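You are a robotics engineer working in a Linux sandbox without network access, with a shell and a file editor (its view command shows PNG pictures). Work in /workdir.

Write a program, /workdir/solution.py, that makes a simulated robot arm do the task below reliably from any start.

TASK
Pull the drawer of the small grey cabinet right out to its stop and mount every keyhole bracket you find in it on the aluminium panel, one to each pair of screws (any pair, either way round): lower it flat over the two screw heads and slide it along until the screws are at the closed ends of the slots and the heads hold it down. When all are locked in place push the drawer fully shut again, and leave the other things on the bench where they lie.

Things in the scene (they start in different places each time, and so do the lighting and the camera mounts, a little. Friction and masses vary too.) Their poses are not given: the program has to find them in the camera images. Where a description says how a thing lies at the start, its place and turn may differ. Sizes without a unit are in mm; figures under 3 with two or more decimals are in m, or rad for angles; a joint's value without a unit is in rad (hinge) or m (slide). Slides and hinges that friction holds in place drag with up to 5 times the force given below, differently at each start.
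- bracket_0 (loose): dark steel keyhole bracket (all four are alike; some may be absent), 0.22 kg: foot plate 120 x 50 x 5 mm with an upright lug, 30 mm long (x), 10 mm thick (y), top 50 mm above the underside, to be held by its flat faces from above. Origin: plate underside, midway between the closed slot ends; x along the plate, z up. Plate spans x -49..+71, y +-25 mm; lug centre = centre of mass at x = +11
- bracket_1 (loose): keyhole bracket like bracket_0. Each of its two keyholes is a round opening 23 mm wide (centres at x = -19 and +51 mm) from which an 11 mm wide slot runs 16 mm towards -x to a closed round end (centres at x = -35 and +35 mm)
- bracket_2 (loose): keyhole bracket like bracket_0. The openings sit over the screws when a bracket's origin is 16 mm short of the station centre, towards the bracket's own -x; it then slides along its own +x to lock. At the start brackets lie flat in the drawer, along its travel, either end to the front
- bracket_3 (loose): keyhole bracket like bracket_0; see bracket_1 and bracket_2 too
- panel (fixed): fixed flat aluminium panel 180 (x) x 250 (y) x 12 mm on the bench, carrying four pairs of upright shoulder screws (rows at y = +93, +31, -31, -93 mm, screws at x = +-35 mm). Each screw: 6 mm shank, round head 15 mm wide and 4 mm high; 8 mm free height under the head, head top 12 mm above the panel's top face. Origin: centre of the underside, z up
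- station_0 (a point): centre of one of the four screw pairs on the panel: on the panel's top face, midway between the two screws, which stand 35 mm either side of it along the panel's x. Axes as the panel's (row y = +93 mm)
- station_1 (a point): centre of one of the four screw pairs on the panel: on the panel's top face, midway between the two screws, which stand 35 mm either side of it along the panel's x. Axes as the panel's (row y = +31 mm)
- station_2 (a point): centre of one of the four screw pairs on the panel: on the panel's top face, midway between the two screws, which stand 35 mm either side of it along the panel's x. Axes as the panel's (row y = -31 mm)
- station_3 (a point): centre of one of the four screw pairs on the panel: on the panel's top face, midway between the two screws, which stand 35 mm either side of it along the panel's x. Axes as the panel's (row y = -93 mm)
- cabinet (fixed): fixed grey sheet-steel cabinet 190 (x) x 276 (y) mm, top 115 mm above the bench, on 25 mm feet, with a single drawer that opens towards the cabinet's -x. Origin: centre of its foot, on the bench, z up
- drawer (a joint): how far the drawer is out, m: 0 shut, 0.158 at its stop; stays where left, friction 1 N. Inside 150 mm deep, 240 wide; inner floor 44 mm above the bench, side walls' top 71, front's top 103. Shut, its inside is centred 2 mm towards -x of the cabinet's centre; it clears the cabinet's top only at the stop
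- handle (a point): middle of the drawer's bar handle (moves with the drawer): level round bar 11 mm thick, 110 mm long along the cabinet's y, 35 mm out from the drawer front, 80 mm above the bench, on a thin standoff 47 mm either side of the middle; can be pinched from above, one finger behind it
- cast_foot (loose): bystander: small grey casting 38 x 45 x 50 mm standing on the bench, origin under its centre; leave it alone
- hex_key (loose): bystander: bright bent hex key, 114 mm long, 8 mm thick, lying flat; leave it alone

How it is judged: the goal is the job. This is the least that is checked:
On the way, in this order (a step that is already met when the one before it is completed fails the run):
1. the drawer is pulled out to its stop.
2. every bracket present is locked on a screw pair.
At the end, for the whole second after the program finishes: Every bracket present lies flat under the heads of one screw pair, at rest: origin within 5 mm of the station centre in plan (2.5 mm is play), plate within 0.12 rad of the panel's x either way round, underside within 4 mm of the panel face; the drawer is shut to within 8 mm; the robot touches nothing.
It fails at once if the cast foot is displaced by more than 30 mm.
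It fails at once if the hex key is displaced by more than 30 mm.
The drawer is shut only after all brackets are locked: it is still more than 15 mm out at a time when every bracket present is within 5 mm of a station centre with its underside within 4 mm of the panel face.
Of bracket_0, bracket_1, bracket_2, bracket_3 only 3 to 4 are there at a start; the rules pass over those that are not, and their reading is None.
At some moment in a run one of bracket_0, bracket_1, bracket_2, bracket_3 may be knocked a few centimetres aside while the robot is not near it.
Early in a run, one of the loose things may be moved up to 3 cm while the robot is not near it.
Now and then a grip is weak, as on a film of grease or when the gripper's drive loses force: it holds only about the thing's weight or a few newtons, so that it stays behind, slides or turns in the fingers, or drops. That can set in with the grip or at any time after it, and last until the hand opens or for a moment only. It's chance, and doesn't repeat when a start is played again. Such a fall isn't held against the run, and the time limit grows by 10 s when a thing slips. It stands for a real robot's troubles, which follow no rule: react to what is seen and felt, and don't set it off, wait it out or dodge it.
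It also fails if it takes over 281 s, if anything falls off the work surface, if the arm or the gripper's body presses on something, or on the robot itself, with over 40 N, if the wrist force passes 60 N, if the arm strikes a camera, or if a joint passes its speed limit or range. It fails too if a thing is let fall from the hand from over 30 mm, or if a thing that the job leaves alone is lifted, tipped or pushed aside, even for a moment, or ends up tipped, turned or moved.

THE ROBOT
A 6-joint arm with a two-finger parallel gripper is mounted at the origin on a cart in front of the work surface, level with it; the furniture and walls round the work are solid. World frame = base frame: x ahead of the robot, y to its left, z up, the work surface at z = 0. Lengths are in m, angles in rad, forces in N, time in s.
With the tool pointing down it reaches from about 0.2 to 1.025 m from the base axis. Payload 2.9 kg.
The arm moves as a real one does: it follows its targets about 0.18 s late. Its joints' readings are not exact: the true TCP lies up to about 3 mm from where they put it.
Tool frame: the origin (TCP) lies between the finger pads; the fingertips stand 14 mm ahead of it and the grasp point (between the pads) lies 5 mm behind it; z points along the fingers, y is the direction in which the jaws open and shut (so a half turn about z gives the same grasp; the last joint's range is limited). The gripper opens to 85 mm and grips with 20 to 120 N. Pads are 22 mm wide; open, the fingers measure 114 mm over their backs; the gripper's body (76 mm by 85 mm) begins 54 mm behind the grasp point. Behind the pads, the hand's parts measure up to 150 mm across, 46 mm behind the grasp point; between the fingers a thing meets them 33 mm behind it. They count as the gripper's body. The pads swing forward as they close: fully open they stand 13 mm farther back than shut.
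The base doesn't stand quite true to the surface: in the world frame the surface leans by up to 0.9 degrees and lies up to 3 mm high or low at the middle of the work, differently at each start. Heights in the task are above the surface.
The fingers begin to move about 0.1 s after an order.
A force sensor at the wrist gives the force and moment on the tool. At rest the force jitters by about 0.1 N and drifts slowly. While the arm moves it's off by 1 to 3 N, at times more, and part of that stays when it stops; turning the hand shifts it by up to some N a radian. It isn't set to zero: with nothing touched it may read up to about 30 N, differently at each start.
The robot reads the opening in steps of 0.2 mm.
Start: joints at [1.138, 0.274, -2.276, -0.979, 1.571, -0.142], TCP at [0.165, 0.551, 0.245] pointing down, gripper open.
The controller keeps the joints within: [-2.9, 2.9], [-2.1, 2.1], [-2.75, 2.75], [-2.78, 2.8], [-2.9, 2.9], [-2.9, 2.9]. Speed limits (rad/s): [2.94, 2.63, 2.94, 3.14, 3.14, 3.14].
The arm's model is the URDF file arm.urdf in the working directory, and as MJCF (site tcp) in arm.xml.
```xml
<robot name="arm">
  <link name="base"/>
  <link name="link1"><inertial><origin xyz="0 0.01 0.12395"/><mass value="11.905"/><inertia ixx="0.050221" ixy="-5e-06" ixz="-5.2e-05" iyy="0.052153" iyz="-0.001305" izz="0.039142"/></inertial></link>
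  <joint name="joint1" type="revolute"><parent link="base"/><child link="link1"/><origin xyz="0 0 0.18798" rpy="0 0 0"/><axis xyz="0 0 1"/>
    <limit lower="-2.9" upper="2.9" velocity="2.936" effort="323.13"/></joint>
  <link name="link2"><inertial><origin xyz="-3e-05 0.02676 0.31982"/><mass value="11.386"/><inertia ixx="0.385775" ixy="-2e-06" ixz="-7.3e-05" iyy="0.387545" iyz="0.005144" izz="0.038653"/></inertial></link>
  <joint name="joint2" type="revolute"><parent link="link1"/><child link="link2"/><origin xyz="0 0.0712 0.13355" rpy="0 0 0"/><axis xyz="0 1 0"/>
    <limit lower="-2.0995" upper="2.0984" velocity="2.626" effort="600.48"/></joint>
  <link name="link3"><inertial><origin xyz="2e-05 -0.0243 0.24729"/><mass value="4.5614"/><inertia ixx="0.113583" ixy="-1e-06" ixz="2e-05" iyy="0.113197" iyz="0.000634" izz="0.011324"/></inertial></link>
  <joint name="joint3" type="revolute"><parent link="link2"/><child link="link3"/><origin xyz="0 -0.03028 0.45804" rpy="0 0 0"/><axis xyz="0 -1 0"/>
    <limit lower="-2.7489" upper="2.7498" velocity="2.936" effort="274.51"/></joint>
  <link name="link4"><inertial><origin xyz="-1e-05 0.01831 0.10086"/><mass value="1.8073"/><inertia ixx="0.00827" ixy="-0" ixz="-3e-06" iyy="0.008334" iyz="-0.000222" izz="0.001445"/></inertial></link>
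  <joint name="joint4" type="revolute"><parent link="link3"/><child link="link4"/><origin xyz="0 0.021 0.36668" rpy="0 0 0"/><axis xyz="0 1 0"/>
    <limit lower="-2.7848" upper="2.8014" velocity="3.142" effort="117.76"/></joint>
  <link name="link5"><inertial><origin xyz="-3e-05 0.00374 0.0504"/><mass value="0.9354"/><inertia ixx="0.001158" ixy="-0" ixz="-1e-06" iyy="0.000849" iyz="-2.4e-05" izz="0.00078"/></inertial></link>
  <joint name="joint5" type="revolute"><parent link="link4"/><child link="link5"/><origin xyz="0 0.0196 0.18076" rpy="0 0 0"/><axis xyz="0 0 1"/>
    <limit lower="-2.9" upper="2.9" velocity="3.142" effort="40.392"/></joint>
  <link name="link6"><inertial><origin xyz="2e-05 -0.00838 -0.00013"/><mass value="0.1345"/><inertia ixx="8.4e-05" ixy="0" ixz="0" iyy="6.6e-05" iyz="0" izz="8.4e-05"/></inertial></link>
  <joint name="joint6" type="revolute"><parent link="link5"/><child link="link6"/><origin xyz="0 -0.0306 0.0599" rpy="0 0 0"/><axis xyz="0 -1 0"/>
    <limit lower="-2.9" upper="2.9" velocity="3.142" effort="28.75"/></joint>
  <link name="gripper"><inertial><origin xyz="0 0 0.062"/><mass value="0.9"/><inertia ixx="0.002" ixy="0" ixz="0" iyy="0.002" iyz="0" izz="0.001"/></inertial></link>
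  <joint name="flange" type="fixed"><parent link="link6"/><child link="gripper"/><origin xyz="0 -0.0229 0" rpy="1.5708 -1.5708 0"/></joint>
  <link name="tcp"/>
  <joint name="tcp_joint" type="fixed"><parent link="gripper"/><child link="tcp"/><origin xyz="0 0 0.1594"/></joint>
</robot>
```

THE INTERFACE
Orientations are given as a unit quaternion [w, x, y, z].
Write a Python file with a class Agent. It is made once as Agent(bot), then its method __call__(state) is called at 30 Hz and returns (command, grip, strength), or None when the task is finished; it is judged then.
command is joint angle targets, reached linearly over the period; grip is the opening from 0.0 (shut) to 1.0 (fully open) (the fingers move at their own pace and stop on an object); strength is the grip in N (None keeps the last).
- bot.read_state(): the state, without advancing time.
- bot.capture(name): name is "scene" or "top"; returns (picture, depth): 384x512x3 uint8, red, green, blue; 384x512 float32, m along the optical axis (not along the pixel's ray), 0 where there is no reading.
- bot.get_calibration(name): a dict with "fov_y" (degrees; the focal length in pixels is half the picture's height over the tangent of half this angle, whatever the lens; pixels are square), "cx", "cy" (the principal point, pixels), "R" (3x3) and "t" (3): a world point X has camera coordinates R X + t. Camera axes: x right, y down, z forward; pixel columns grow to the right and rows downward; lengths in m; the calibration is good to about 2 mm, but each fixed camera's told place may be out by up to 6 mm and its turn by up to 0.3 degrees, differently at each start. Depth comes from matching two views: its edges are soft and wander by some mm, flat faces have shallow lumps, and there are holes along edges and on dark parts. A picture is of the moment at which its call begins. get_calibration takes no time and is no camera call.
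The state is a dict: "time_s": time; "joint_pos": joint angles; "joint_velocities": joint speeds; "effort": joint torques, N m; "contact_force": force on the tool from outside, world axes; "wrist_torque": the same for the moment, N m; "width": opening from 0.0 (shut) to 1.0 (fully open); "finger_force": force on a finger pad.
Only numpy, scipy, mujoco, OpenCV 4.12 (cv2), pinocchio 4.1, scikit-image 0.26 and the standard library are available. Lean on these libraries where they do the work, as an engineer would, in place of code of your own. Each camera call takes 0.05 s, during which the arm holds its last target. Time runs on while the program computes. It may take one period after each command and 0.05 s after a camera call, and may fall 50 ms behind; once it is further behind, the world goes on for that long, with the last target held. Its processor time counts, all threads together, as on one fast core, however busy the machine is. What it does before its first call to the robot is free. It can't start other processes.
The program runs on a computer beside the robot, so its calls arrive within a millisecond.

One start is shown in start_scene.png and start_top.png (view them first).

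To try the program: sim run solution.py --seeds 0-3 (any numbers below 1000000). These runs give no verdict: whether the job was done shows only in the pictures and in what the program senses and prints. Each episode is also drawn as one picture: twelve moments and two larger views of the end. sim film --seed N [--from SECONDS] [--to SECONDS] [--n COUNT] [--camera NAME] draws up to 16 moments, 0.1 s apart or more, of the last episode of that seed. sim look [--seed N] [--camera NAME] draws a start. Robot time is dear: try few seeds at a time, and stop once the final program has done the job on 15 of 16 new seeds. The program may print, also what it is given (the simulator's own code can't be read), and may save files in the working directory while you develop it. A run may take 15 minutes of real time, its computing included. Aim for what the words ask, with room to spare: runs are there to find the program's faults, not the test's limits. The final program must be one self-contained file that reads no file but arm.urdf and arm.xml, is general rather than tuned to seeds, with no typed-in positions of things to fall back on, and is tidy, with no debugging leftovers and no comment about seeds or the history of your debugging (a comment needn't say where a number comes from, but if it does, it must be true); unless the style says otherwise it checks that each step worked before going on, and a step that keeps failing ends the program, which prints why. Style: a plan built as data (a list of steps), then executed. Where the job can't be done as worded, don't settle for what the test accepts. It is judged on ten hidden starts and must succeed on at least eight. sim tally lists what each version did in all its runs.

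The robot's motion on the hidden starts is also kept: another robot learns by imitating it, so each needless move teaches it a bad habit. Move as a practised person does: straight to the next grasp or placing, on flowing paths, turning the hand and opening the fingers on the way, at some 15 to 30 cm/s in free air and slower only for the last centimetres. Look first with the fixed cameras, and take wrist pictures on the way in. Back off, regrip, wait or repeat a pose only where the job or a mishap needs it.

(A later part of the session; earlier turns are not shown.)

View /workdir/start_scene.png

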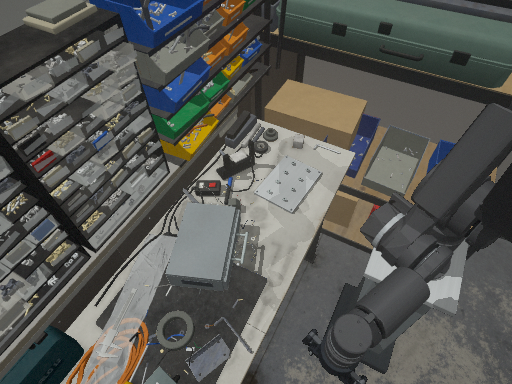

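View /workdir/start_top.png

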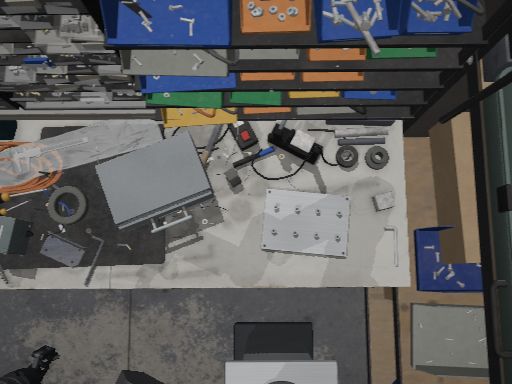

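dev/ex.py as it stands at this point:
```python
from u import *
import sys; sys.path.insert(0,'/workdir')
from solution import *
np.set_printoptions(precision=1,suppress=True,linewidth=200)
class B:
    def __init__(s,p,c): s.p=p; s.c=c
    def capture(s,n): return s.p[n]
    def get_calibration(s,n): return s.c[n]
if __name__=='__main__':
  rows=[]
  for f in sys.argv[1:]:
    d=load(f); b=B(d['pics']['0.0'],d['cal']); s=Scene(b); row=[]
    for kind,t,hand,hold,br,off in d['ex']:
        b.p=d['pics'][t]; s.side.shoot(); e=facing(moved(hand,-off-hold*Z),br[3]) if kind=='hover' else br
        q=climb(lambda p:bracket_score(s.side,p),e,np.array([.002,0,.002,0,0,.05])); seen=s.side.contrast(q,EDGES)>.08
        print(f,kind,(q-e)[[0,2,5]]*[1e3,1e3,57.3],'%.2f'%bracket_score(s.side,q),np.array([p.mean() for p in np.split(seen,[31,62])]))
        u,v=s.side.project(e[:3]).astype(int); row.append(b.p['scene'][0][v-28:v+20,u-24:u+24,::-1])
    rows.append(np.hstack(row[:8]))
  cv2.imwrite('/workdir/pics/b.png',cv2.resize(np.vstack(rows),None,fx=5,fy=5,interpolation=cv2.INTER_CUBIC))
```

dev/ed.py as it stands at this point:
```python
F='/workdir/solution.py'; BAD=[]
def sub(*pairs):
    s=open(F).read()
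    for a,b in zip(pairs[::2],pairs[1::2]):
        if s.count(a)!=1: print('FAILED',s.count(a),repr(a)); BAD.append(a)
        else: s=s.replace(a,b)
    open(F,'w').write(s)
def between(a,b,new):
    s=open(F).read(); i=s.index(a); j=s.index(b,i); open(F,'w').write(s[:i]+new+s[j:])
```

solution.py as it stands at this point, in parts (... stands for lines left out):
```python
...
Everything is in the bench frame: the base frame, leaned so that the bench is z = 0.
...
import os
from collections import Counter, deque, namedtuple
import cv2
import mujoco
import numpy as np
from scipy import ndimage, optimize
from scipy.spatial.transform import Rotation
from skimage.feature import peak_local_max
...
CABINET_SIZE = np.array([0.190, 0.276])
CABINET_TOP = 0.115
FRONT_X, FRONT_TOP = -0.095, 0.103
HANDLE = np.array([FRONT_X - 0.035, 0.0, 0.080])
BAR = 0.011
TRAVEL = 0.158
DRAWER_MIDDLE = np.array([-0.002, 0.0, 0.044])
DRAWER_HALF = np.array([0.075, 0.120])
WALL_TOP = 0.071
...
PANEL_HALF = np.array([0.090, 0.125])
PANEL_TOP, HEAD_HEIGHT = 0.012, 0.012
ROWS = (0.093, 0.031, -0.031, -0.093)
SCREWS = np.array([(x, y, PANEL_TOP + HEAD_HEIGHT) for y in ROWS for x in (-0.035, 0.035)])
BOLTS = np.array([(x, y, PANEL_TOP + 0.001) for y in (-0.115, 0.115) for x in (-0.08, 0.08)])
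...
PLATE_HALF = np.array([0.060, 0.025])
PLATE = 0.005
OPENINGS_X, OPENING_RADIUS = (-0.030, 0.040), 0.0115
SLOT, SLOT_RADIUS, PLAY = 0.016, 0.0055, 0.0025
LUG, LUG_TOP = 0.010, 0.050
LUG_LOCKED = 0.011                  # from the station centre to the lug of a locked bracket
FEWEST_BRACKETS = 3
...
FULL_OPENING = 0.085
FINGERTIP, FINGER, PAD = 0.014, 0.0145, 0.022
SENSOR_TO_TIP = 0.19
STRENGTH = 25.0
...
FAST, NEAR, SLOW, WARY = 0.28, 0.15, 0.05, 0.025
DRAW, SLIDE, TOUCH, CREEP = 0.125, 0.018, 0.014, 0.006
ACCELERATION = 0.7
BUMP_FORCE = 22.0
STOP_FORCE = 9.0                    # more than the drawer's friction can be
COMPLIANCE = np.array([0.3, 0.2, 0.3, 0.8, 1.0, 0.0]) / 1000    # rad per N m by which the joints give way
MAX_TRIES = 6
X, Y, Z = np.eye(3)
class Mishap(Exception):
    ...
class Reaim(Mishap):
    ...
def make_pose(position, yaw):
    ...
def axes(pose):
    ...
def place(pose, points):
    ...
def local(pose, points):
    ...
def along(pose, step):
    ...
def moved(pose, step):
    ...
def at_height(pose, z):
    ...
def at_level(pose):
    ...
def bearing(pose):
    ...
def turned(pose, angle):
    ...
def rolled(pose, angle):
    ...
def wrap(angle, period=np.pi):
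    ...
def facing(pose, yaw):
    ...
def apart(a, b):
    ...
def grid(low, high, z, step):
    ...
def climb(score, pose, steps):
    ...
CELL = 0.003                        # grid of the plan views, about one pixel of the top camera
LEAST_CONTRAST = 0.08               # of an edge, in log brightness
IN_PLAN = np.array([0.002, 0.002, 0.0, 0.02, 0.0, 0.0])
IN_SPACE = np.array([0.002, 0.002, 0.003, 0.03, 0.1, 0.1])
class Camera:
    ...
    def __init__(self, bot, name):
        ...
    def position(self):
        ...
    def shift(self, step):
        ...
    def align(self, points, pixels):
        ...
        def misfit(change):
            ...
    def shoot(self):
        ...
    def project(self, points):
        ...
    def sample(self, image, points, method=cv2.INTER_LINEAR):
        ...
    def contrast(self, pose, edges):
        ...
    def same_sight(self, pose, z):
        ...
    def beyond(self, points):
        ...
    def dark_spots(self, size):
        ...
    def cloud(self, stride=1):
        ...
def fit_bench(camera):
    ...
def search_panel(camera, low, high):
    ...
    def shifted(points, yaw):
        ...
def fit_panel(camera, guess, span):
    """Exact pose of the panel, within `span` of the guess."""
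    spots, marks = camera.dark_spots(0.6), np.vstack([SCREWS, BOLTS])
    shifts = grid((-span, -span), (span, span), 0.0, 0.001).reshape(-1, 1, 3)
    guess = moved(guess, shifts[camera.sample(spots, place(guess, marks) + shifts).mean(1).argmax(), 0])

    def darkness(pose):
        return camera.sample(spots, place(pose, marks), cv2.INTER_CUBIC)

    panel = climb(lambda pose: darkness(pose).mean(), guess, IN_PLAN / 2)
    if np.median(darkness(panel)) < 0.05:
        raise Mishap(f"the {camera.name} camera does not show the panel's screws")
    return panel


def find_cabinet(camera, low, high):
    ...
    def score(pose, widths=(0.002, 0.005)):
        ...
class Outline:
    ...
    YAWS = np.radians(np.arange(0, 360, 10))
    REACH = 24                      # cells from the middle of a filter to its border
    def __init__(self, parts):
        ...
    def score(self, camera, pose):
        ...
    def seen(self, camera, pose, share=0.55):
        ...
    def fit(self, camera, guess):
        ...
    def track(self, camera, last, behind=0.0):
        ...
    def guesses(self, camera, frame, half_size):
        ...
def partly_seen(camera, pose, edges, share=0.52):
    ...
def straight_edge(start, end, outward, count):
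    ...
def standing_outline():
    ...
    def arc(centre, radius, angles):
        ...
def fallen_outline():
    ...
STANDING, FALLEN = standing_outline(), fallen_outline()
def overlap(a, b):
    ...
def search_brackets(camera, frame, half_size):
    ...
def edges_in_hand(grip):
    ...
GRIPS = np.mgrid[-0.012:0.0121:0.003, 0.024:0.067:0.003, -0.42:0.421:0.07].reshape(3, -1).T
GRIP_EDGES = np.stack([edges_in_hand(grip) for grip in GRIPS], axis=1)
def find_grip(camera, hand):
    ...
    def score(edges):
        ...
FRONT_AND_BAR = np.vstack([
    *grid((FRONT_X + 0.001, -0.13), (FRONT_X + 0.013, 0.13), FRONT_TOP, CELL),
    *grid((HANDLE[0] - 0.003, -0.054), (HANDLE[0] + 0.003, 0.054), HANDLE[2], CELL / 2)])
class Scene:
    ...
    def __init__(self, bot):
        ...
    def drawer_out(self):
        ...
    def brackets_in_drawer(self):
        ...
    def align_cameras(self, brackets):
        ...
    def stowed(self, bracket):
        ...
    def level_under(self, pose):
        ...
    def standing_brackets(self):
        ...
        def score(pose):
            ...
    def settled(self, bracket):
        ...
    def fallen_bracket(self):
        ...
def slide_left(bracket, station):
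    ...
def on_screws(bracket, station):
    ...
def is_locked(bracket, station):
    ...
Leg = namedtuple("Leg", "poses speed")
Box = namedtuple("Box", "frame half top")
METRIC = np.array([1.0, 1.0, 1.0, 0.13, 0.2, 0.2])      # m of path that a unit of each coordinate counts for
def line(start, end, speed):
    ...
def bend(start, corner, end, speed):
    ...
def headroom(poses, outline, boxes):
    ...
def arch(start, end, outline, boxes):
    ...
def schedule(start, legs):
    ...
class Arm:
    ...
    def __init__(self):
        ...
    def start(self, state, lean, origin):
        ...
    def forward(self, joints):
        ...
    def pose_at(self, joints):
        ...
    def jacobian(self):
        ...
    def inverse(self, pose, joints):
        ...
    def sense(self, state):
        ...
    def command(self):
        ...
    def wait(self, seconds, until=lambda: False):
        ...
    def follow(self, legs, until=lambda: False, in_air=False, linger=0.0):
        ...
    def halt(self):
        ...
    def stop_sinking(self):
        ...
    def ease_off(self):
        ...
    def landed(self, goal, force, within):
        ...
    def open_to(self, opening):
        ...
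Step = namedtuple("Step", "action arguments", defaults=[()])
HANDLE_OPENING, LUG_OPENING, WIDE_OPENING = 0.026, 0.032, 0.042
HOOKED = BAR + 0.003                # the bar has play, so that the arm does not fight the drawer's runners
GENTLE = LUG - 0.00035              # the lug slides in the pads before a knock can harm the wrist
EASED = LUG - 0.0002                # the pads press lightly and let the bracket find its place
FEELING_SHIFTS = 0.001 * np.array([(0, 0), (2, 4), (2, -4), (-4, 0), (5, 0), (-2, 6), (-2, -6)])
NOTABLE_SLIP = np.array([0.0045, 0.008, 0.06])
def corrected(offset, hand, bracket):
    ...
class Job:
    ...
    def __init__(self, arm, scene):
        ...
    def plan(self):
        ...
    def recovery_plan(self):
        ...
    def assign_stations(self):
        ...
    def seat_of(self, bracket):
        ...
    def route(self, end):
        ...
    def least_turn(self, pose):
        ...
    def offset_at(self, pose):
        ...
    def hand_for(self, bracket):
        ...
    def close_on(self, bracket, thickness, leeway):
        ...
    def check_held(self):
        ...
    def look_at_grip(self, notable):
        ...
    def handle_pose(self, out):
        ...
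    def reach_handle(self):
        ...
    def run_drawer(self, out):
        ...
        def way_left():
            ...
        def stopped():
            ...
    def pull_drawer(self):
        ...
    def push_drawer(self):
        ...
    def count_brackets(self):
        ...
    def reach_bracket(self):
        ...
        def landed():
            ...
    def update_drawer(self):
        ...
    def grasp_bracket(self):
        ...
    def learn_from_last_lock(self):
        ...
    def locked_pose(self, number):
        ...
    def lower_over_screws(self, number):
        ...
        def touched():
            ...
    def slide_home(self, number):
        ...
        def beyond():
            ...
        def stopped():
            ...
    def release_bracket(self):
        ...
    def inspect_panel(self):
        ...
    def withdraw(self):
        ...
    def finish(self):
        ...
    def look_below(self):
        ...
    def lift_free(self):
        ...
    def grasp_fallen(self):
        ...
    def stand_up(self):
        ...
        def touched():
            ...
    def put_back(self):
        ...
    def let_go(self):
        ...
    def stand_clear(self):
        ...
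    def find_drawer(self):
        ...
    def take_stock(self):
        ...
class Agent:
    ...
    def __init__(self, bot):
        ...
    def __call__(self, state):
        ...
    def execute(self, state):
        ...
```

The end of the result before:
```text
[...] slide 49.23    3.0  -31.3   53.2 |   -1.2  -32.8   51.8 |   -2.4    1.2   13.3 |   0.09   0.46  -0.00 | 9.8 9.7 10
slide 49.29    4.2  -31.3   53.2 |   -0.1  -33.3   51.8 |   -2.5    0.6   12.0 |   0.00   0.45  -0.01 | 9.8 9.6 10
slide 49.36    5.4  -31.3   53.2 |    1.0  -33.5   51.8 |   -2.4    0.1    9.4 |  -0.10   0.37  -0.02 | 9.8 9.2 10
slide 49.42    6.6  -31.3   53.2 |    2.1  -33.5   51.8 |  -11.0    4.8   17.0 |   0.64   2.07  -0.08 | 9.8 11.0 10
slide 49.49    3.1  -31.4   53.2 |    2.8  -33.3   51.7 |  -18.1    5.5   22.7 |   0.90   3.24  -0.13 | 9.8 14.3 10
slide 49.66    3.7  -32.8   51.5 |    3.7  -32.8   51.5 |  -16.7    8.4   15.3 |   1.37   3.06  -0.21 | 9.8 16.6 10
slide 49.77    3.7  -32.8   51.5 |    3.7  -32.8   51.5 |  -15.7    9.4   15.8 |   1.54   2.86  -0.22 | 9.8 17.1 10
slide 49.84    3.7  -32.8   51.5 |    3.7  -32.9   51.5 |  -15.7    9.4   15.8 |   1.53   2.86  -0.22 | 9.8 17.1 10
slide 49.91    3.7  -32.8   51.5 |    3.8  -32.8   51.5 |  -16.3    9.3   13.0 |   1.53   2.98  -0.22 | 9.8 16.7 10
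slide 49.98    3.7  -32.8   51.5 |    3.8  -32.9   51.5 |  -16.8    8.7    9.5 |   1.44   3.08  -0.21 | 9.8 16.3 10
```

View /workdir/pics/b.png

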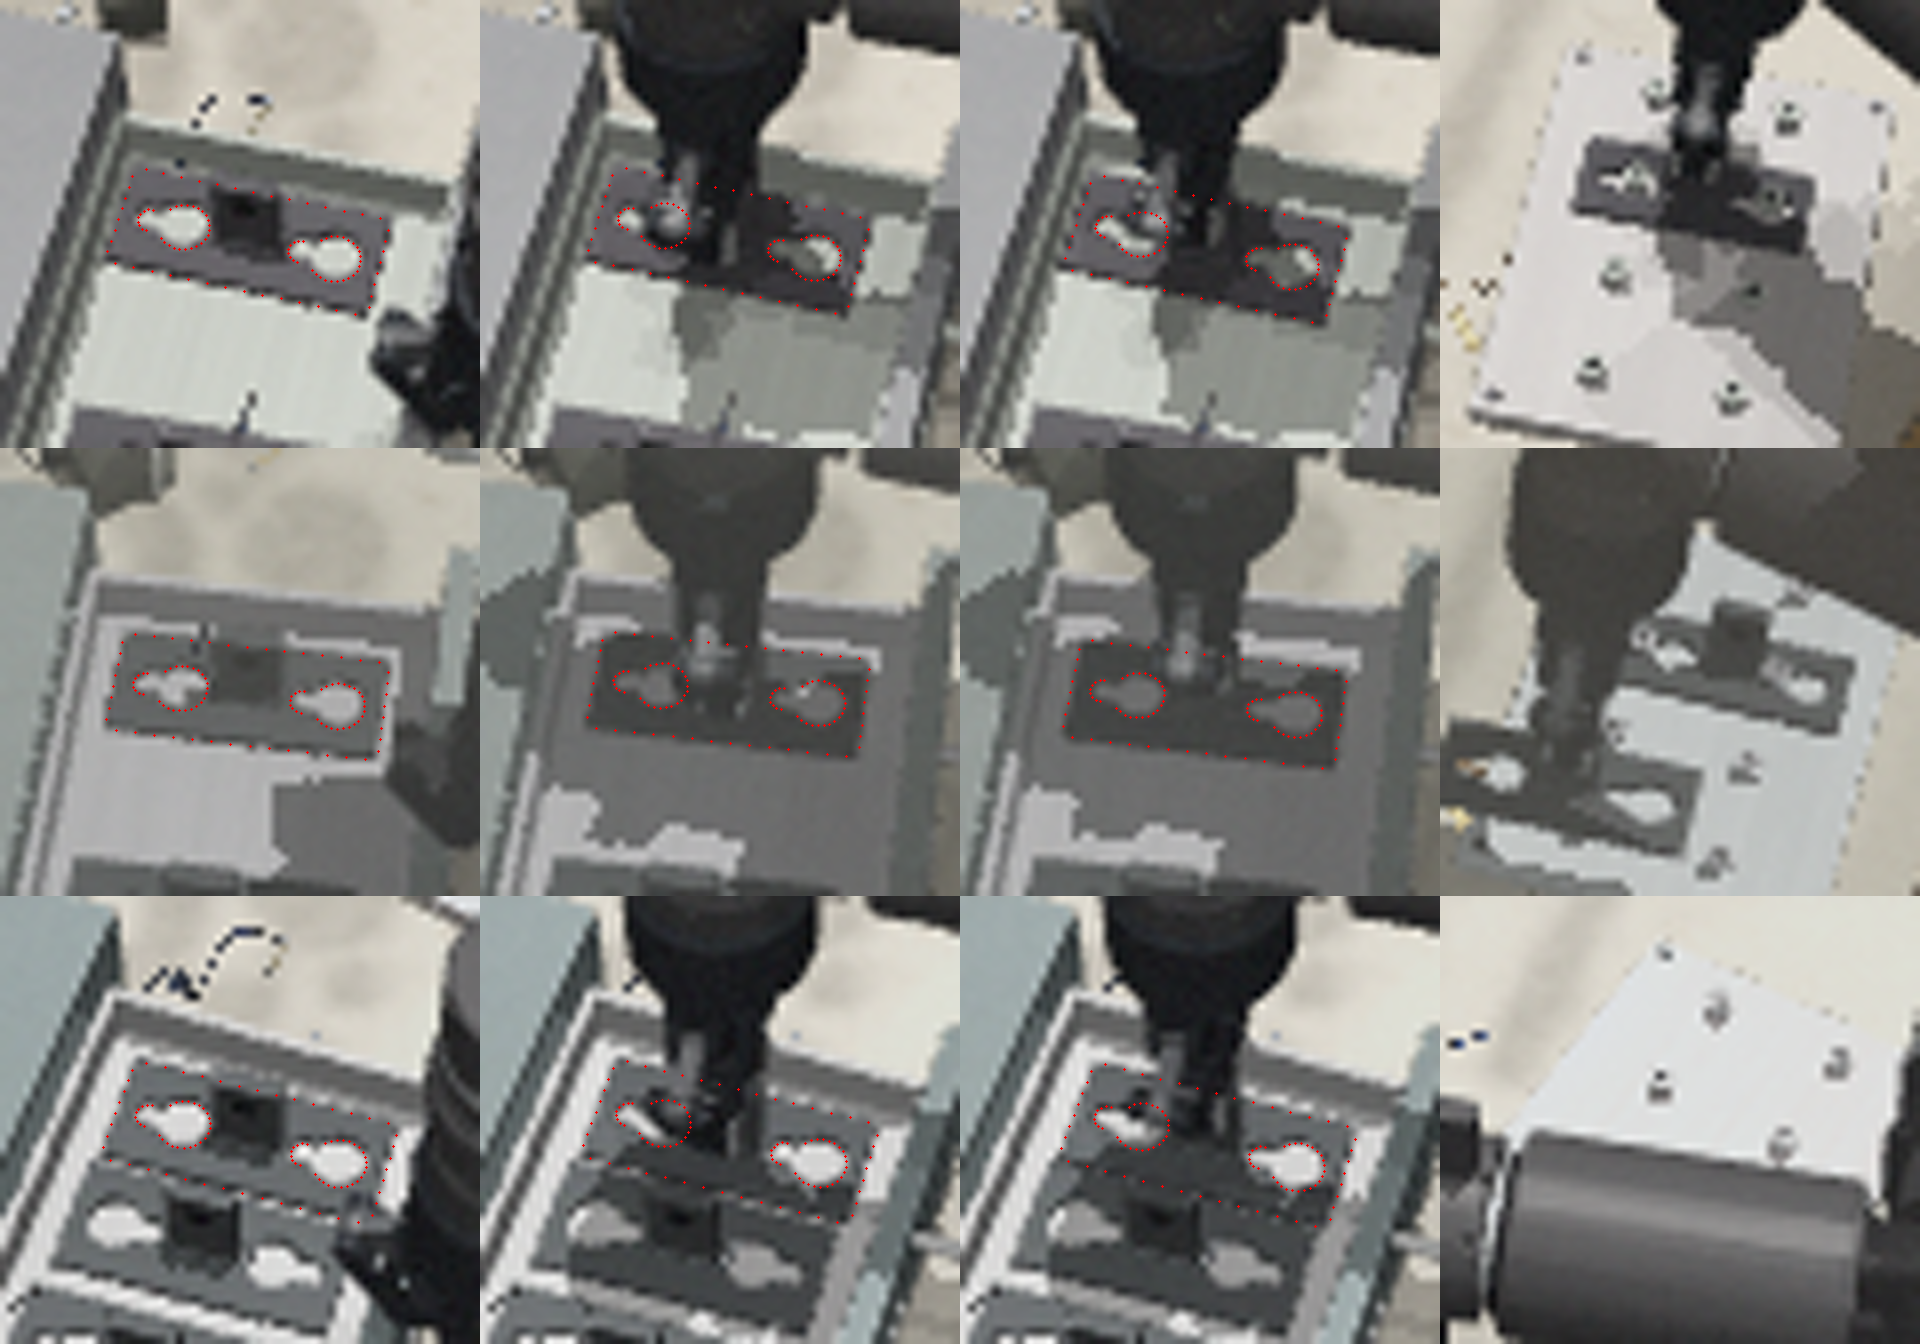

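```bash
cd /workdir/dev; cat > pf.py <<'E'
from ex import *
import glob,os,solution
ims=[]
for f in sorted(glob.glob('/workdir/data/r*.pkl')):
    try: d=pickle.load(open(f,'rb'))
    except Exception: continue
    b=B(d['pics']['0.0'],d['cal']); s=Scene(b); ks=[k for k,p in d['pics'].items() if len(p)==2]; o=''
    for c in(s.top,s.side):
        v=c.sample(c.dark_spots(.6),place(s.panel,np.vstack([SCREWS,BOLTS])),cv2.INTER_CUBIC); o+=' | %.2f %.2f min %.2f'%(v[:8].mean(),v[8:].mean(),v.min())
    print(f[14:-4],'quarrel',((s.lean@s.top.position+s.origin-Camera(b,'top').position)*1e3/.4)[:2],o,end=' ')
    if len(ks)>1:
        b.p=d['pics'][ks[1]]; s.top.shoot(); s.side.shoot(); L=s.brackets_in_drawer()
        if L: print('drawer',np.mean([(STANDING.track(s.side,p)-p)[:2]*1e3 for p in L],0),end='')
    print()
E
python3 pf.py; cat > edit.py <<'E'
from ed import *
sub('''    guess = moved(guess, shifts[camera.sample(spots, place(guess, marks) + shifts).mean(1).argmax(), 0])
''','''    # The screws' shadows are dark spots too; the low corner bolts, which cast none, must agree.
    dark = camera.sample(spots, place(guess, marks) + shifts)
    screws, bolts = dark[:, :len(SCREWS)].mean(1), dark[:, len(SCREWS):].mean(1)
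    guess = moved(guess, shifts[(screws.clip(0) * bolts.clip(0) ** 2).argmax(), 0])
''')
E
python3 edit.py; echo; python3 pf.py
```

```text
r10963 quarrel [-2.8 -5.1]  | 0.36 0.40 min 0.29 | 0.26 0.27 min 0.13 drawer [0.4 2.6]
r13843 quarrel [-6.1 -4.1]  | 0.25 0.33 min 0.19 | 0.28 0.34 min 0.18 drawer [-0.8  2.3]
r19027 quarrel [ 6.3 -6. ]  | 0.32 0.31 min 0.26 | 0.22 0.18 min 0.12 drawer [-4.   4.2]
r23977 quarrel [-10.1   3.6]  | 0.29 0.34 min 0.26 | 0.26 0.25 min 0.15 drawer [-1.3  0.7]
r27292 quarrel [-10.6  -2.1]  | 0.34 0.38 min 0.28 | 0.22 0.23 min 0.14 
r35012 quarrel [-4.3 -0.1]  | 0.17 0.25 min 0.14 | 0.18 0.28 min 0.08 drawer [0.4 0.1]
r3803 quarrel [ 7.2 -2.9]  | 0.25 0.33 min 0.19 | 0.27 0.23 min 0.12 drawer [-3.6  3.8]
r41582 quarrel [ 1.  24.7]  | 0.31 0.38 min 0.22 | 0.36 0.06 min -0.04 drawer [  2.7 -13.1]
r65208 quarrel [-7.8  1.9]  | 0.34 0.37 min 0.22 | 0.30 0.27 min 0.24 drawer [1.2 1.5]
r76052 quarrel [ 8.5 -2.2]  | 0.31 0.36 min 0.22 | 0.18 0.27 min 0.06 drawer [-1.9  2.7]
r76641 quarrel [12.1 -3.6]  | 0.26 0.36 min 0.21 | 0.24 0.28 min 0.17 drawer [-3.   3.6]
r7734 quarrel [3.2 0.4]  | 0.30 0.37 min 0.20 | 0.17 0.21 min 0.10 drawer [0.1 0.6]
r78176 quarrel [ 7.1 -3.3]  | 0.34 0.31 min 0.26 | 0.25 0.25 min 0.16 
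r78645 quarrel [ 0.6 -2.6]  | 0.26 0.32 min 0.20 | 0.22 0.22 min 0.15 drawer [-0.4  3.7]
r80382 quarrel [3.2 0.8]  | 0.38 0.35 min 0.26 | 0.26 0.25 min 0.14 drawer [-1.2  1.5]
r83080 quarrel [ 5.9 -0.1]  | 0.21 0.27 min 0.19 | 0.18 0.25 min 0.11 drawer [0.1 2. ]
r89359 quarrel [2.8 5.6]  | 0.32 0.41 min 0.27 | 0.39 0.32 min 0.27 drawer [-0.5  1.4]
r97038 quarrel [-8.1 10.9]  | 0.34 0.35 min 0.22 | 0.26 0.22 min 0.13 drawer [-0.3 -3. ]

r10963 quarrel [-2.9 -5. ]  | 0.36 0.40 min 0.29 | 0.26 0.27 min 0.13 drawer [0.5 2.5]
r13843 quarrel [-6.1 -4.1]  | 0.25 0.33 min 0.19 | 0.28 0.34 min 0.18 drawer [-0.8  2.3]
r19027 quarrel [ 6.4 -6.1]  | 0.32 0.31 min 0.26 | 0.22 0.18 min 0.12 drawer [-3.8  4.3]
r23977 quarrel [-10.2   3.7]  | 0.29 0.34 min 0.26 | 0.26 0.25 min 0.15 drawer [-1.1  0.7]
r27292 quarrel [-10.6  -2.1]  | 0.34 0.38 min 0.28 | 0.22 0.23 min 0.14 
r35012 quarrel [-4.3 -0.1]  | 0.17 0.25 min 0.14 | 0.18 0.28 min 0.08 drawer [0.4 0.1]
r3803 quarrel [ 7.3 -2.9]  | 0.25 0.33 min 0.19 | 0.27 0.23 min 0.12 drawer [-3.6  3.9]
r41582 quarrel [ 3.6 12.6]  | 0.31 0.38 min 0.22 | 0.23 0.26 min 0.10 drawer [ 0.2 -1. ]
r65208 quarrel [-7.8  1.9]  | 0.34 0.37 min 0.22 | 0.30 0.27 min 0.24 drawer [1.2 1.5]
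r76052 quarrel [ 8.5 -2.2]  | 0.31 0.36 min 0.22 | 0.18 0.27 min 0.06 drawer [-1.9  2.7]
r76641 quarrel [12.1 -3.6]  | 0.26 0.36 min 0.21 | 0.24 0.28 min 0.17 drawer [-3.   3.6]
r7734 quarrel [3.2 0.4]  | 0.30 0.37 min 0.20 | 0.17 0.21 min 0.10 drawer [0.1 0.6]
r78176 quarrel [ 7.1 -3.4]  | 0.34 0.31 min 0.26 | 0.25 0.25 min 0.16 
r78645 quarrel [ 0.5 -2.6]  | 0.26 0.32 min 0.20 | 0.22 0.22 min 0.15 drawer [-0.4  3.8]
r80382 quarrel [3.2 0.7]  | 0.38 0.35 min 0.26 | 0.26 0.25 min 0.14 drawer [-1.3  1.6]
r83080 quarrel [ 5.9 -0.2]  | 0.21 0.27 min 0.19 | 0.18 0.25 min 0.11 drawer [0.1 2.1]
r89359 quarrel [2.8 5.6]  | 0.32 0.41 min 0.27 | 0.39 0.32 min 0.27 drawer [-0.5  1.4]
r97038 quarrel [-8.1 10.9]  | 0.34 0.35 min 0.22 | 0.26 0.22 min 0.13 drawer [-0.3 -3. ]
```

```bash
cd /workdir && sed -n 1,520p solution.py
```

```bash
cd /workdir && sed -n 520,900p solution.py
```

```bash
cd /workdir && sed -n 900,1300p solution.py
```

```text
"""Open the drawer, lock its keyhole brackets on the panel's screws, shut the drawer.

The job is a list of Steps that Agent executes in turn. A step that finds it has not
worked raises Mishap; the hand then stands clear, the cameras take stock and the rest of
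the list is built anew.

Everything is in the bench frame: the base frame, leaned so that the bench is z = 0.
A pose is [x, y, z, yaw, lean about x, lean about y].
"""
import os
from collections import Counter, deque, namedtuple

import cv2
import mujoco
import numpy as np
from scipy import ndimage, optimize
from scipy.spatial.transform import Rotation
from skimage.feature import peak_local_max

cv2.setNumThreads(1)

# Cabinet and drawer, in the cabinet's frame with the drawer shut.
CABINET_SIZE = np.array([0.190, 0.276])
CABINET_TOP = 0.115
FRONT_X, FRONT_TOP = -0.095, 0.103
HANDLE = np.array([FRONT_X - 0.035, 0.0, 0.080])
BAR = 0.011
TRAVEL = 0.158
DRAWER_MIDDLE = np.array([-0.002, 0.0, 0.044])
DRAWER_HALF = np.array([0.075, 0.120])
WALL_TOP = 0.071

# Panel, in its own frame. Its dark marks are the screws' sockets and four corner bolts.
PANEL_HALF = np.array([0.090, 0.125])
PANEL_TOP, HEAD_HEIGHT = 0.012, 0.012
ROWS = (0.093, 0.031, -0.031, -0.093)
SCREWS = np.array([(x, y, PANEL_TOP + HEAD_HEIGHT) for y in ROWS for x in (-0.035, 0.035)])
BOLTS = np.array([(x, y, PANEL_TOP + 0.001) for y in (-0.115, 0.115) for x in (-0.08, 0.08)])

# Bracket, in a frame on its underside below the middle of the lug.
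PLATE_HALF = np.array([0.060, 0.025])
PLATE = 0.005
OPENINGS_X, OPENING_RADIUS = (-0.030, 0.040), 0.0115
SLOT, SLOT_RADIUS, PLAY = 0.016, 0.0055, 0.0025
LUG, LUG_TOP = 0.010, 0.050
LUG_LOCKED = 0.011                  # from the station centre to the lug of a locked bracket
FEWEST_BRACKETS = 3

# Gripper.
FULL_OPENING = 0.085
FINGERTIP, FINGER, PAD = 0.014, 0.0145, 0.022
SENSOR_TO_TIP = 0.19
STRENGTH = 25.0

# Speeds, acceleration and forces.
FAST, NEAR, SLOW, WARY = 0.28, 0.15, 0.05, 0.025
DRAW, SLIDE, TOUCH, CREEP = 0.125, 0.018, 0.014, 0.006
ACCELERATION = 0.7
BUMP_FORCE = 22.0
STOP_FORCE = 9.0                    # more than the drawer's friction can be
COMPLIANCE = np.array([0.3, 0.2, 0.3, 0.8, 1.0, 0.0]) / 1000    # rad per N m by which the joints give way

MAX_TRIES = 6
X, Y, Z = np.eye(3)


class Mishap(Exception):
    """A step did not do what it should."""


class Reaim(Mishap):
    """A look on the way has changed the step's goal: it carries on from where the hand is."""


# ---------------------------------------------------------------- geometry

def make_pose(position, yaw):
    return np.r_[position, yaw, 0.0, 0.0]


def axes(pose):
    c, s = np.cos(pose[3]), np.sin(pose[3])
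    lean = cv2.Rodrigues(np.array([pose[4], pose[5], 0.0]))[0]
    return lean @ np.array([[c, -s, 0.0], [s, c, 0.0], [0.0, 0.0, 1.0]])


def place(pose, points):
    """Bench coordinates of points given in the frame `pose`."""
    return np.asarray(points) @ axes(pose).T + pose[:3]


def local(pose, points):
    """Coordinates in the frame `pose` of bench points (or of another pose's origin)."""
    return (np.asarray(points)[..., :3] - pose[:3]) @ axes(pose)


def along(pose, step):
    """The pose moved by `step` along its own axes."""
    return np.r_[place(pose, step), pose[3:]]


def moved(pose, step):
    """The pose moved by `step` along the bench's axes."""
    return np.r_[pose[:3] + step, pose[3:]]


def at_height(pose, z):
    return np.r_[pose[:2], z, pose[3:]]


def at_level(pose):
    return make_pose(pose[:3], pose[3])


def bearing(pose):
    """Direction from the base: with this yaw the last joint is in the middle of its range."""
    return np.arctan2(pose[1], pose[0])


def turned(pose, angle):
    return np.r_[pose[:3], pose[3] + angle, pose[4:]]


def rolled(pose, angle):
    """The pose leaned further about its own heading."""
    return np.r_[pose[:4], pose[4:] + angle * np.array([np.cos(pose[3]), np.sin(pose[3])])]


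def wrap(angle, period=np.pi):
    return (angle + period / 2) % period - period / 2


def facing(pose, yaw):
    """The pose or its half turn, whichever is nearer to `yaw`."""
    return np.r_[pose[:3], yaw + wrap(pose[3] - yaw), pose[4:]]


def apart(a, b):
    return np.linalg.norm(a[:2] - b[:2])


def grid(low, high, z, step):
    x, y = np.meshgrid(*(np.arange(low[i], high[i] + step / 2, step) for i in (0, 1)), indexing="ij")
    return np.dstack([x, y, np.full(x.shape, z)])


def climb(score, pose, steps):
    """The nearby pose with the best score, varying the coordinates whose step is not zero."""
    basis = np.diag(steps)[np.flatnonzero(steps)]
    simplex = np.vstack([np.zeros(len(basis)), np.eye(len(basis))])
    best = optimize.minimize(lambda d: -score(pose + d @ basis), simplex[0], method="Nelder-Mead",
                             options={"initial_simplex": simplex, "xatol": 0.05, "fatol": np.inf})
    return pose + best.x @ basis


# ---------------------------------------------------------------- vision

CELL = 0.003                        # grid of the plan views, about one pixel of the top camera
LEAST_CONTRAST = 0.08               # of an edge, in log brightness
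IN_PLAN = np.array([0.002, 0.002, 0.0, 0.02, 0.0, 0.0])
IN_SPACE = np.array([0.002, 0.002, 0.003, 0.03, 0.1, 0.1])


class Camera:
    """A fixed camera and its latest picture."""

    def __init__(self, bot, name):
        self.bot, self.name = bot, name
        told = bot.get_calibration(name)
        self.focal = 192 / np.tan(np.radians(told["fov_y"]) / 2)
        self.centre = np.array([told["cx"], told["cy"]])
        self.R, self.t = np.array(told["R"]), np.array(told["t"])
        self.depth_scale = 1.0
        self.shade = self.depth = None

    @property
    def position(self):
        return -self.t @ self.R

    def shift(self, step):
        self.t = self.t - self.R @ step

    def align(self, points, pixels):
        """Moves the camera, by no more than needed, so that it sees these points at these pixels."""
        rotation, translation = self.R, self.t

        def misfit(change):
            turn = Rotation.from_rotvec(0.005 * change[:3]).as_matrix()
            self.R, self.t = turn @ rotation, turn @ translation + 0.006 * change[3:]
            return np.r_[(self.project(points) - pixels).ravel() / 0.3, change]

        misfit(optimize.least_squares(misfit, np.zeros(6)).x)

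    def shoot(self):
        """Keeps log brightness, in which contrast is the same in light and in shadow."""
        picture, self.depth = self.bot.capture(self.name)
        self.shade = cv2.log(cv2.cvtColor(picture, cv2.COLOR_RGB2GRAY).astype(np.float32) + 10)

    def project(self, points):
        p = points @ self.R.T + self.t
        return p[..., :2] / p[..., 2:] * self.focal + self.centre

    def sample(self, image, points, method=cv2.INTER_LINEAR):
        pixels = self.project(points).astype(np.float32).reshape(-1, points.shape[-2], 2)
        values = cv2.remap(image, pixels, None, method, borderMode=cv2.BORDER_REPLICATE)
        return values.reshape(points.shape[:-1])

    def contrast(self, pose, edges):
        """How much brighter the light side of each edge is; edges = [light points, dark points]."""
        light, dark = self.sample(self.shade, place(pose, edges))
        return light - dark

    def same_sight(self, pose, z):
        """The pose moved along its line of sight to height z."""
        ray = self.position - pose[:3]
        return moved(pose, ray * (z - pose[2]) / ray[2])

    def beyond(self, points):
        """How far behind each point the depth picture puts the surface."""
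        return self.sample(self.depth, points, cv2.INTER_NEAREST) * self.depth_scale - points @ self.R[2] - self.t[2]

    def dark_spots(self, size):
        return (cv2.GaussianBlur(self.shade, (0, 0), 2.5 * size)
                - cv2.GaussianBlur(self.shade, (0, 0), size))

    def cloud(self, stride=1):
        depth = cv2.medianBlur(self.depth, 5)[::stride, ::stride] * self.depth_scale
        rows, columns = np.nonzero(depth)
        rays = np.c_[(np.c_[columns, rows] * stride - self.centre) / self.focal, np.ones(len(rows))]
        return (rays * depth[rows, columns, None] - self.t) @ self.R


def fit_bench(camera):
    """The bench's plane z = a x + b y + c, and the points seen on it."""
    points = camera.cloud(stride=2)
    points = points[(points[:, 0] > 0.25) & (np.hypot(*points.T[:2]) < 1.0) & (abs(points[:, 2]) < 0.04)]
    terms = np.c_[points[:, :2], np.ones(len(points))]
    keep = np.ones(len(points), bool)
    for band in (0.012, 0.008, 0.006, 0.005, 0.005, 0.005, 0.005, 0.005):
        plane = np.linalg.lstsq(terms[keep], points[keep, 2], rcond=None)[0]
        keep = abs(terms @ plane - points[:, 2]) < band
    return plane, points[keep]


def search_panel(camera, low, high):
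    """Rough pose of the panel: eight dark spots with plain metal between them."""
    cells = grid(low, high, SCREWS[0, 2], CELL)
    rows, columns = cells.shape[:2]
    margin = 40
    view = np.pad(camera.sample(camera.dark_spots(1.2), cells), margin)
    between = np.vstack([SCREWS[:-2] + SCREWS[2:], SCREWS[::2] + SCREWS[1::2]]) / 2

    def shifted(points, yaw):
        steps = np.rint(place(make_pose(0 * Z, yaw), points)[:, :2] / CELL).astype(int) + margin
        return np.array([view[i:i + rows, j:j + columns] for i, j in steps])

    yaws = np.arange(-np.pi / 2, np.pi / 2, 0.04)
    scores = np.array([shifted(SCREWS, yaw).min(0) - abs(shifted(between, yaw)).max(0) for yaw in yaws])
    k, i, j = np.unravel_index(scores.argmax(), scores.shape)
    return make_pose([*cells[i, j, :2], 0.0], yaws[k])


def fit_panel(camera, guess, span):
    """Exact pose of the panel, within `span` of the guess."""
    spots, marks = camera.dark_spots(0.6), np.vstack([SCREWS, BOLTS])
    shifts = grid((-span, -span), (span, span), 0.0, 0.001).reshape(-1, 1, 3)
    # The screws' shadows are dark spots too; the low corner bolts, which cast none, must agree.
    dark = camera.sample(spots, place(guess, marks) + shifts)
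    screws, bolts = dark[:, :len(SCREWS)].mean(1), dark[:, len(SCREWS):].mean(1)
    guess = moved(guess, shifts[(screws.clip(0) * bolts.clip(0) ** 2).argmax(), 0])

    def darkness(pose):
        return camera.sample(spots, place(pose, marks), cv2.INTER_CUBIC)

    panel = climb(lambda pose: darkness(pose).mean(), guess, IN_PLAN / 2)
    if np.median(darkness(panel)) < 0.05:
        raise Mishap(f"the {camera.name} camera does not show the panel's screws")
    return panel


def find_cabinet(camera, low, high):
    """The cabinet's top is found by its height and size, then fitted to its edges in the picture."""
    points = camera.cloud()
    points = points[(abs(points[:, 2] - CABINET_TOP) < 0.02)
                    & ((points[:, :2] > low[:2]) & (points[:, :2] < high[:2])).all(1), :2]
    cells = tuple(((points - low[:2]) / 0.005).astype(int).T)
    filled = np.zeros(((high - low)[:2] / 0.005).astype(int) + 1, bool)
    filled[cells] = True
    labels = ndimage.label(ndimage.binary_opening(filled, iterations=3))[0][cells]
    boxes = [cv2.minAreaRect(points[labels == k].astype(np.float32)) for k in np.unique(labels) if k]
    boxes = [box for box in boxes if abs(np.sort(box[1]) - CABINET_SIZE).max() < 0.04]
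    if not boxes:
        raise Mishap("the cabinet is not to be seen")
    centre, size, angle = boxes[0]
    rough = make_pose([*centre, 0.0], np.radians(angle) + (size[0] > size[1]) * np.pi / 2)
    rough = facing(rough, bearing(rough))

    side = CABINET_SIZE[1] / 2
    rim = np.vstack([np.linspace((FRONT_X, -0.125, FRONT_TOP), (FRONT_X, 0.125, FRONT_TOP), 80),
                     np.linspace((-0.07, side, CABINET_TOP), (0.085, side, CABINET_TOP), 40),
                     np.linspace((-0.07, -side, CABINET_TOP), (0.085, -side, CABINET_TOP), 40)])
    inward = np.repeat([X, -Y, Y], (80, 40, 40), axis=0)

    def score(pose, widths=(0.002, 0.005)):
        return sum(camera.contrast(pose, [rim + w * inward, rim - w * inward]).mean() for w in widths)

    starts = [turned(along(rough, step), turn) for turn in (-0.04, 0.0, 0.04)
              for step in grid((-0.018, -0.008), (0.012, 0.008), 0.0, 0.004).reshape(-1, 3)]
    return climb(lambda pose: score(pose, (0.0015,)), climb(score, max(starts, key=score), IN_PLAN), IN_PLAN / 2)


class Outline:
    """Edges of a dark thing on a lighter ground, in parts that must each be seen.

    A part is a list of (point, direction to the light side), in the thing's own frame.
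    """
    YAWS = np.radians(np.arange(0, 360, 10))
    REACH = 24                      # cells from the middle of a filter to its border

    def __init__(self, parts):
        points, outward = np.concatenate(parts).transpose(1, 0, 2)
        sides = np.array([1.0, -1.0])[:, None, None]
        self.edges = points + 0.0022 * sides * outward
        self.part_ends = np.cumsum([len(part) for part in parts])[:-1]
        self.filters = np.zeros((len(self.YAWS), 2 * self.REACH + 1, 2 * self.REACH + 1), np.float32)
        for weights, yaw in zip(self.filters, self.YAWS):
            cells = np.rint(place(make_pose(0 * Z, yaw), points + 0.004 * sides * outward) / CELL).astype(int)
            np.add.at(weights, (cells[..., 0] + self.REACH, cells[..., 1] + self.REACH), sides[..., 0] / len(points))

    def score(self, camera, pose):
        return camera.contrast(pose, self.edges).clip(-0.2, 0.7).mean()

    def seen(self, camera, pose, share=0.55):
        there = camera.contrast(pose, self.edges) > LEAST_CONTRAST
        return all(part.mean() > share for part in np.split(there, self.part_ends))

    def fit(self, camera, guess):
        return climb(lambda pose: self.score(camera, pose), guess, IN_PLAN)

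    def track(self, camera, last, behind=0.0):
        """Fits a thing that may lie up to a centimetre to either side of `last`, and so far behind it."""
        steps = grid((-behind, -0.01), (0.0, 0.01), 0.0, 0.002).reshape(-1, 1, 3)
        scores = camera.contrast(last, self.edges[:, None] + steps).clip(-0.2, 0.7).mean(1)
        return self.fit(camera, along(last, steps[scores.argmax(), 0]))

    def guesses(self, camera, frame, half_size):
        """Likely poses on the plane of `frame`, within `half_size` of its origin, best first."""
        cells = grid(-half_size - self.REACH * CELL, half_size + self.REACH * CELL, 0.0, CELL)
        view = camera.sample(camera.shade, place(frame, cells))
        answers = np.array([cv2.matchTemplate(view, weights, cv2.TM_CCORR) for weights in self.filters])
        for i, j in peak_local_max(answers.max(0), min_distance=4, threshold_abs=0.12, exclude_border=False):
            guess = turned(along(frame, cells[i + self.REACH, j + self.REACH]), self.YAWS[answers[:, i, j].argmax()])
            if partly_seen(camera, guess, self.edges, 0.4):
                yield guess


def partly_seen(camera, pose, edges, share=0.52):
    """The looser test, for a thing that the fingers partly hide."""
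    return (camera.contrast(pose, edges) > LEAST_CONTRAST).mean() > share


def straight_edge(start, end, outward, count):
    return [(point, outward) for point in np.linspace(start, end, count)]


def standing_outline():
    """A bracket standing on its plate: the two keyholes and the rim."""
    (x, y), z = PLATE_HALF, PLATE / 2

    def arc(centre, radius, angles):
        spokes = np.c_[np.cos(angles), np.sin(angles), 0 * angles]
        return [((centre, 0.0, z) + radius * spoke, -spoke) for spoke in spokes]

    keyholes = [arc(centre, OPENING_RADIUS, np.linspace(-2.4, 2.4, 22))
                + arc(centre - SLOT, SLOT_RADIUS, np.linspace(0.5, 1.5, 9) * np.pi) for centre in OPENINGS_X]
    rim = []
    for s in (-1, 1):
        rim += straight_edge((s * x, -0.02, z), (s * x, 0.02, z), s * X, 8)
        rim += straight_edge((-0.055, s * y, z), (0.055, s * y, z), s * Y, 14)
    return Outline([*keyholes, rim])


def fallen_outline():
    """From above, a bracket resting on a long edge (the x axis) and on the tip of its lug (towards +y)."""
    lower = straight_edge((-0.056, -0.0046, 0.002), (0.056, -0.0046, 0.002), -Y, 24)
    upper, ends, lug = [], [], straight_edge((-0.012, 0.0533, 0.009), (0.012, 0.0533, 0.009), Y, 10)
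    for s in (-1, 1):
        upper += straight_edge((s * 0.02, 0.0203, 0.0457), (s * 0.056, 0.0203, 0.0457), Y, 12)
        ends += straight_edge((s * 0.06, 0.0, 0.01), (s * 0.06, 0.014, 0.04), s * X, 6)
        lug += straight_edge((s * 0.015, 0.033, 0.018), (s * 0.015, 0.05, 0.01), s * X, 8)
    return Outline([lower, upper, ends, lug])


STANDING, FALLEN = standing_outline(), fallen_outline()


def overlap(a, b):
    """Whether the two plates would cover much of the same ground."""
    points = place(a, grid(-0.9 * PLATE_HALF, 0.9 * PLATE_HALF, 0.0, 0.009))
    return (abs(local(b, points)[..., :2]) < PLATE_HALF).all(-1).mean() > 0.3


def search_brackets(camera, frame, half_size):
    """Brackets standing on the plane of `frame`, within `half_size` of its origin."""
    found = []
    for guess in STANDING.guesses(camera, frame, half_size):
        if STANDING.seen(camera, guess, 0.3) and not any(overlap(guess, other) for other in found):
            pose = STANDING.fit(camera, guess)
            reverse = STANDING.fit(camera, turned(along(pose, 0.007 * X), np.pi))
            pose = max(pose, reverse, key=lambda p: STANDING.score(camera, p))
            if STANDING.seen(camera, pose):
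                found.append(pose)
    return found


def edges_in_hand(grip):
    """The bracket's edges in the hand's frame. grip = the TCP's x, z and pitch in the bracket's frame."""
    return local(np.array([grip[0], 0.0, grip[1], 0.0, 0.0, grip[2]]), STANDING.edges)


GRIPS = np.mgrid[-0.012:0.0121:0.003, 0.024:0.067:0.003, -0.42:0.421:0.07].reshape(3, -1).T
GRIP_EDGES = np.stack([edges_in_hand(grip) for grip in GRIPS], axis=1)


def find_grip(camera, hand):
    """How the bracket sits in the fingers, or None if it can't be made out."""
    def score(edges):
        return camera.contrast(hand, edges).clip(-0.2, 0.5).mean(-1)

    grip = climb(lambda g: score(edges_in_hand(g)), GRIPS[score(GRIP_EDGES).argmax()], np.array([0.002, 0.002, 0.04]))
    return grip if partly_seen(camera, hand, edges_in_hand(grip)) else None


FRONT_AND_BAR = np.vstack([
    *grid((FRONT_X + 0.001, -0.13), (FRONT_X + 0.013, 0.13), FRONT_TOP, CELL),
    *grid((HANDLE[0] - 0.003, -0.054), (HANDLE[0] + 0.003, 0.054), HANDLE[2], CELL / 2)])


class Scene:
    """What the two cameras know: the bench's lean, the cabinet, the panel and the brackets."""

    def __init__(self, bot):
        self.top, self.side = cameras = Camera(bot, "top"), Camera(bot, "scene")
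        for camera in cameras:
            camera.shoot()
        planes, (bench, _) = zip(*map(fit_bench, cameras))
        middle, slope = bench.mean(0)[:2], np.mean(planes, axis=0)[:2]
        low, high = bench.min(0), bench.max(0)
        self.bench, self.bench_half = make_pose((low + high) / 2, 0.0), (high - low)[:2] / 2
        self.lean = Rotation.from_rotvec([slope[1], -slope[0], 0.0]).as_matrix()
        self.origin = -(slope @ middle) * Z
        for camera, plane in zip(cameras, planes):
            camera.shift(-self.origin)
            camera.R = camera.R @ self.lean
            camera.depth_scale = 1 / (1 - plane @ [*middle, 1.0] / camera.position[2])

        # Each camera's told place is some mm out: both are moved to agree on the panel.
        panel = fit_panel(self.top, search_panel(self.top, low, high), 0.005)
        quarrel = (fit_panel(self.side, panel, 0.028) - panel)[:3]
        self.top.shift(0.4 * quarrel)
        self.side.shift(-0.6 * quarrel)
        self.panel = moved(panel, 0.4 * quarrel)
        self.cabinet = find_cabinet(self.top, low, high)
        self.drawer = along(self.cabinet, DRAWER_MIDDLE - TRAVEL * X)
        self.stations = sorted((along(self.panel, (0.0, y, PANEL_TOP)) for y in ROWS),
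                               key=lambda station: apart(station, self.drawer))
        self.first_shade = self.top.shade

    def drawer_out(self):
        """How far out the top camera's latest picture shows the front and handle that it saw at the start."""
        outs = np.linspace(0.0, TRAVEL, 159)
        top, points = self.top, place(self.cabinet, FRONT_AND_BAR - outs[:, None, None] * X)
        shade_error = abs(top.sample(top.shade, points) - top.sample(self.first_shade, points[0])) / 0.2
        depth_error = abs(top.beyond(points)) / 0.03
        return outs[(shade_error.clip(0, 1) + depth_error.clip(0, 1)).mean(1).argmin()]

    def brackets_in_drawer(self):
        """The one nearest the panel comes first, so that none is carried over another."""
        found = search_brackets(self.top, self.drawer, DRAWER_HALF - 0.02)
        return sorted(found[:len(ROWS)], key=lambda bracket: apart(bracket, self.panel))

    def align_cameras(self, brackets):
        """Makes the side camera agree with the top one on these brackets as well as on the panel."""
        ends = np.outer(OPENINGS_X, X)
        marks = place(self.panel, np.vstack([SCREWS, BOLTS]))
        pairs = [(marks, marks)]
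        for bracket in brackets:
            seen = STANDING.track(self.side, bracket)
            if STANDING.seen(self.side, seen):
                pairs.append((place(bracket, ends), place(seen, ends)))
        points, seen = map(np.vstack, zip(*pairs))
        self.side.align(points, self.side.project(seen))

    def stowed(self, bracket):
        """Whether it was found lying flat on the drawer's floor."""
        return abs(bracket[2] - self.drawer[2]) < 1e-6

    def level_under(self, pose):
        """Height of the surface below a place, with the drawer out."""
        surfaces = ((self.drawer, DRAWER_HALF, self.drawer[2]), (self.cabinet, CABINET_SIZE / 2, CABINET_TOP),
                    (self.panel, PANEL_HALF, PANEL_TOP))
        return next((z for frame, half, z in surfaces if (abs(local(frame, pose)[:2]) < half).all()), 0.0)

    def standing_brackets(self):
        """Every bracket that both cameras see right way up, wherever it lies and however it leans."""
        def score(pose):
            return STANDING.score(self.top, pose) + STANDING.score(self.side, pose)

        found = []
        for flat in (search_brackets(self.top, at_height(self.cabinet, CABINET_TOP), CABINET_SIZE / 2)
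                     + search_brackets(self.top, self.drawer, DRAWER_HALF + 0.02)
                     + search_brackets(self.top, at_height(self.bench, PANEL_TOP), self.bench_half)):
            heights = flat[2] + np.arange(-0.016, 0.05, 0.002)
            pose = max((self.top.same_sight(flat, z) for z in heights), key=score)
            if not any(apart(pose, other) < 0.02 for other in found):
                pose = climb(score, climb(score, pose, IN_SPACE), IN_SPACE)
                if STANDING.seen(self.top, pose) and partly_seen(self.side, pose, STANDING.edges):
                    found.append(self.settled(pose))
        return found
```

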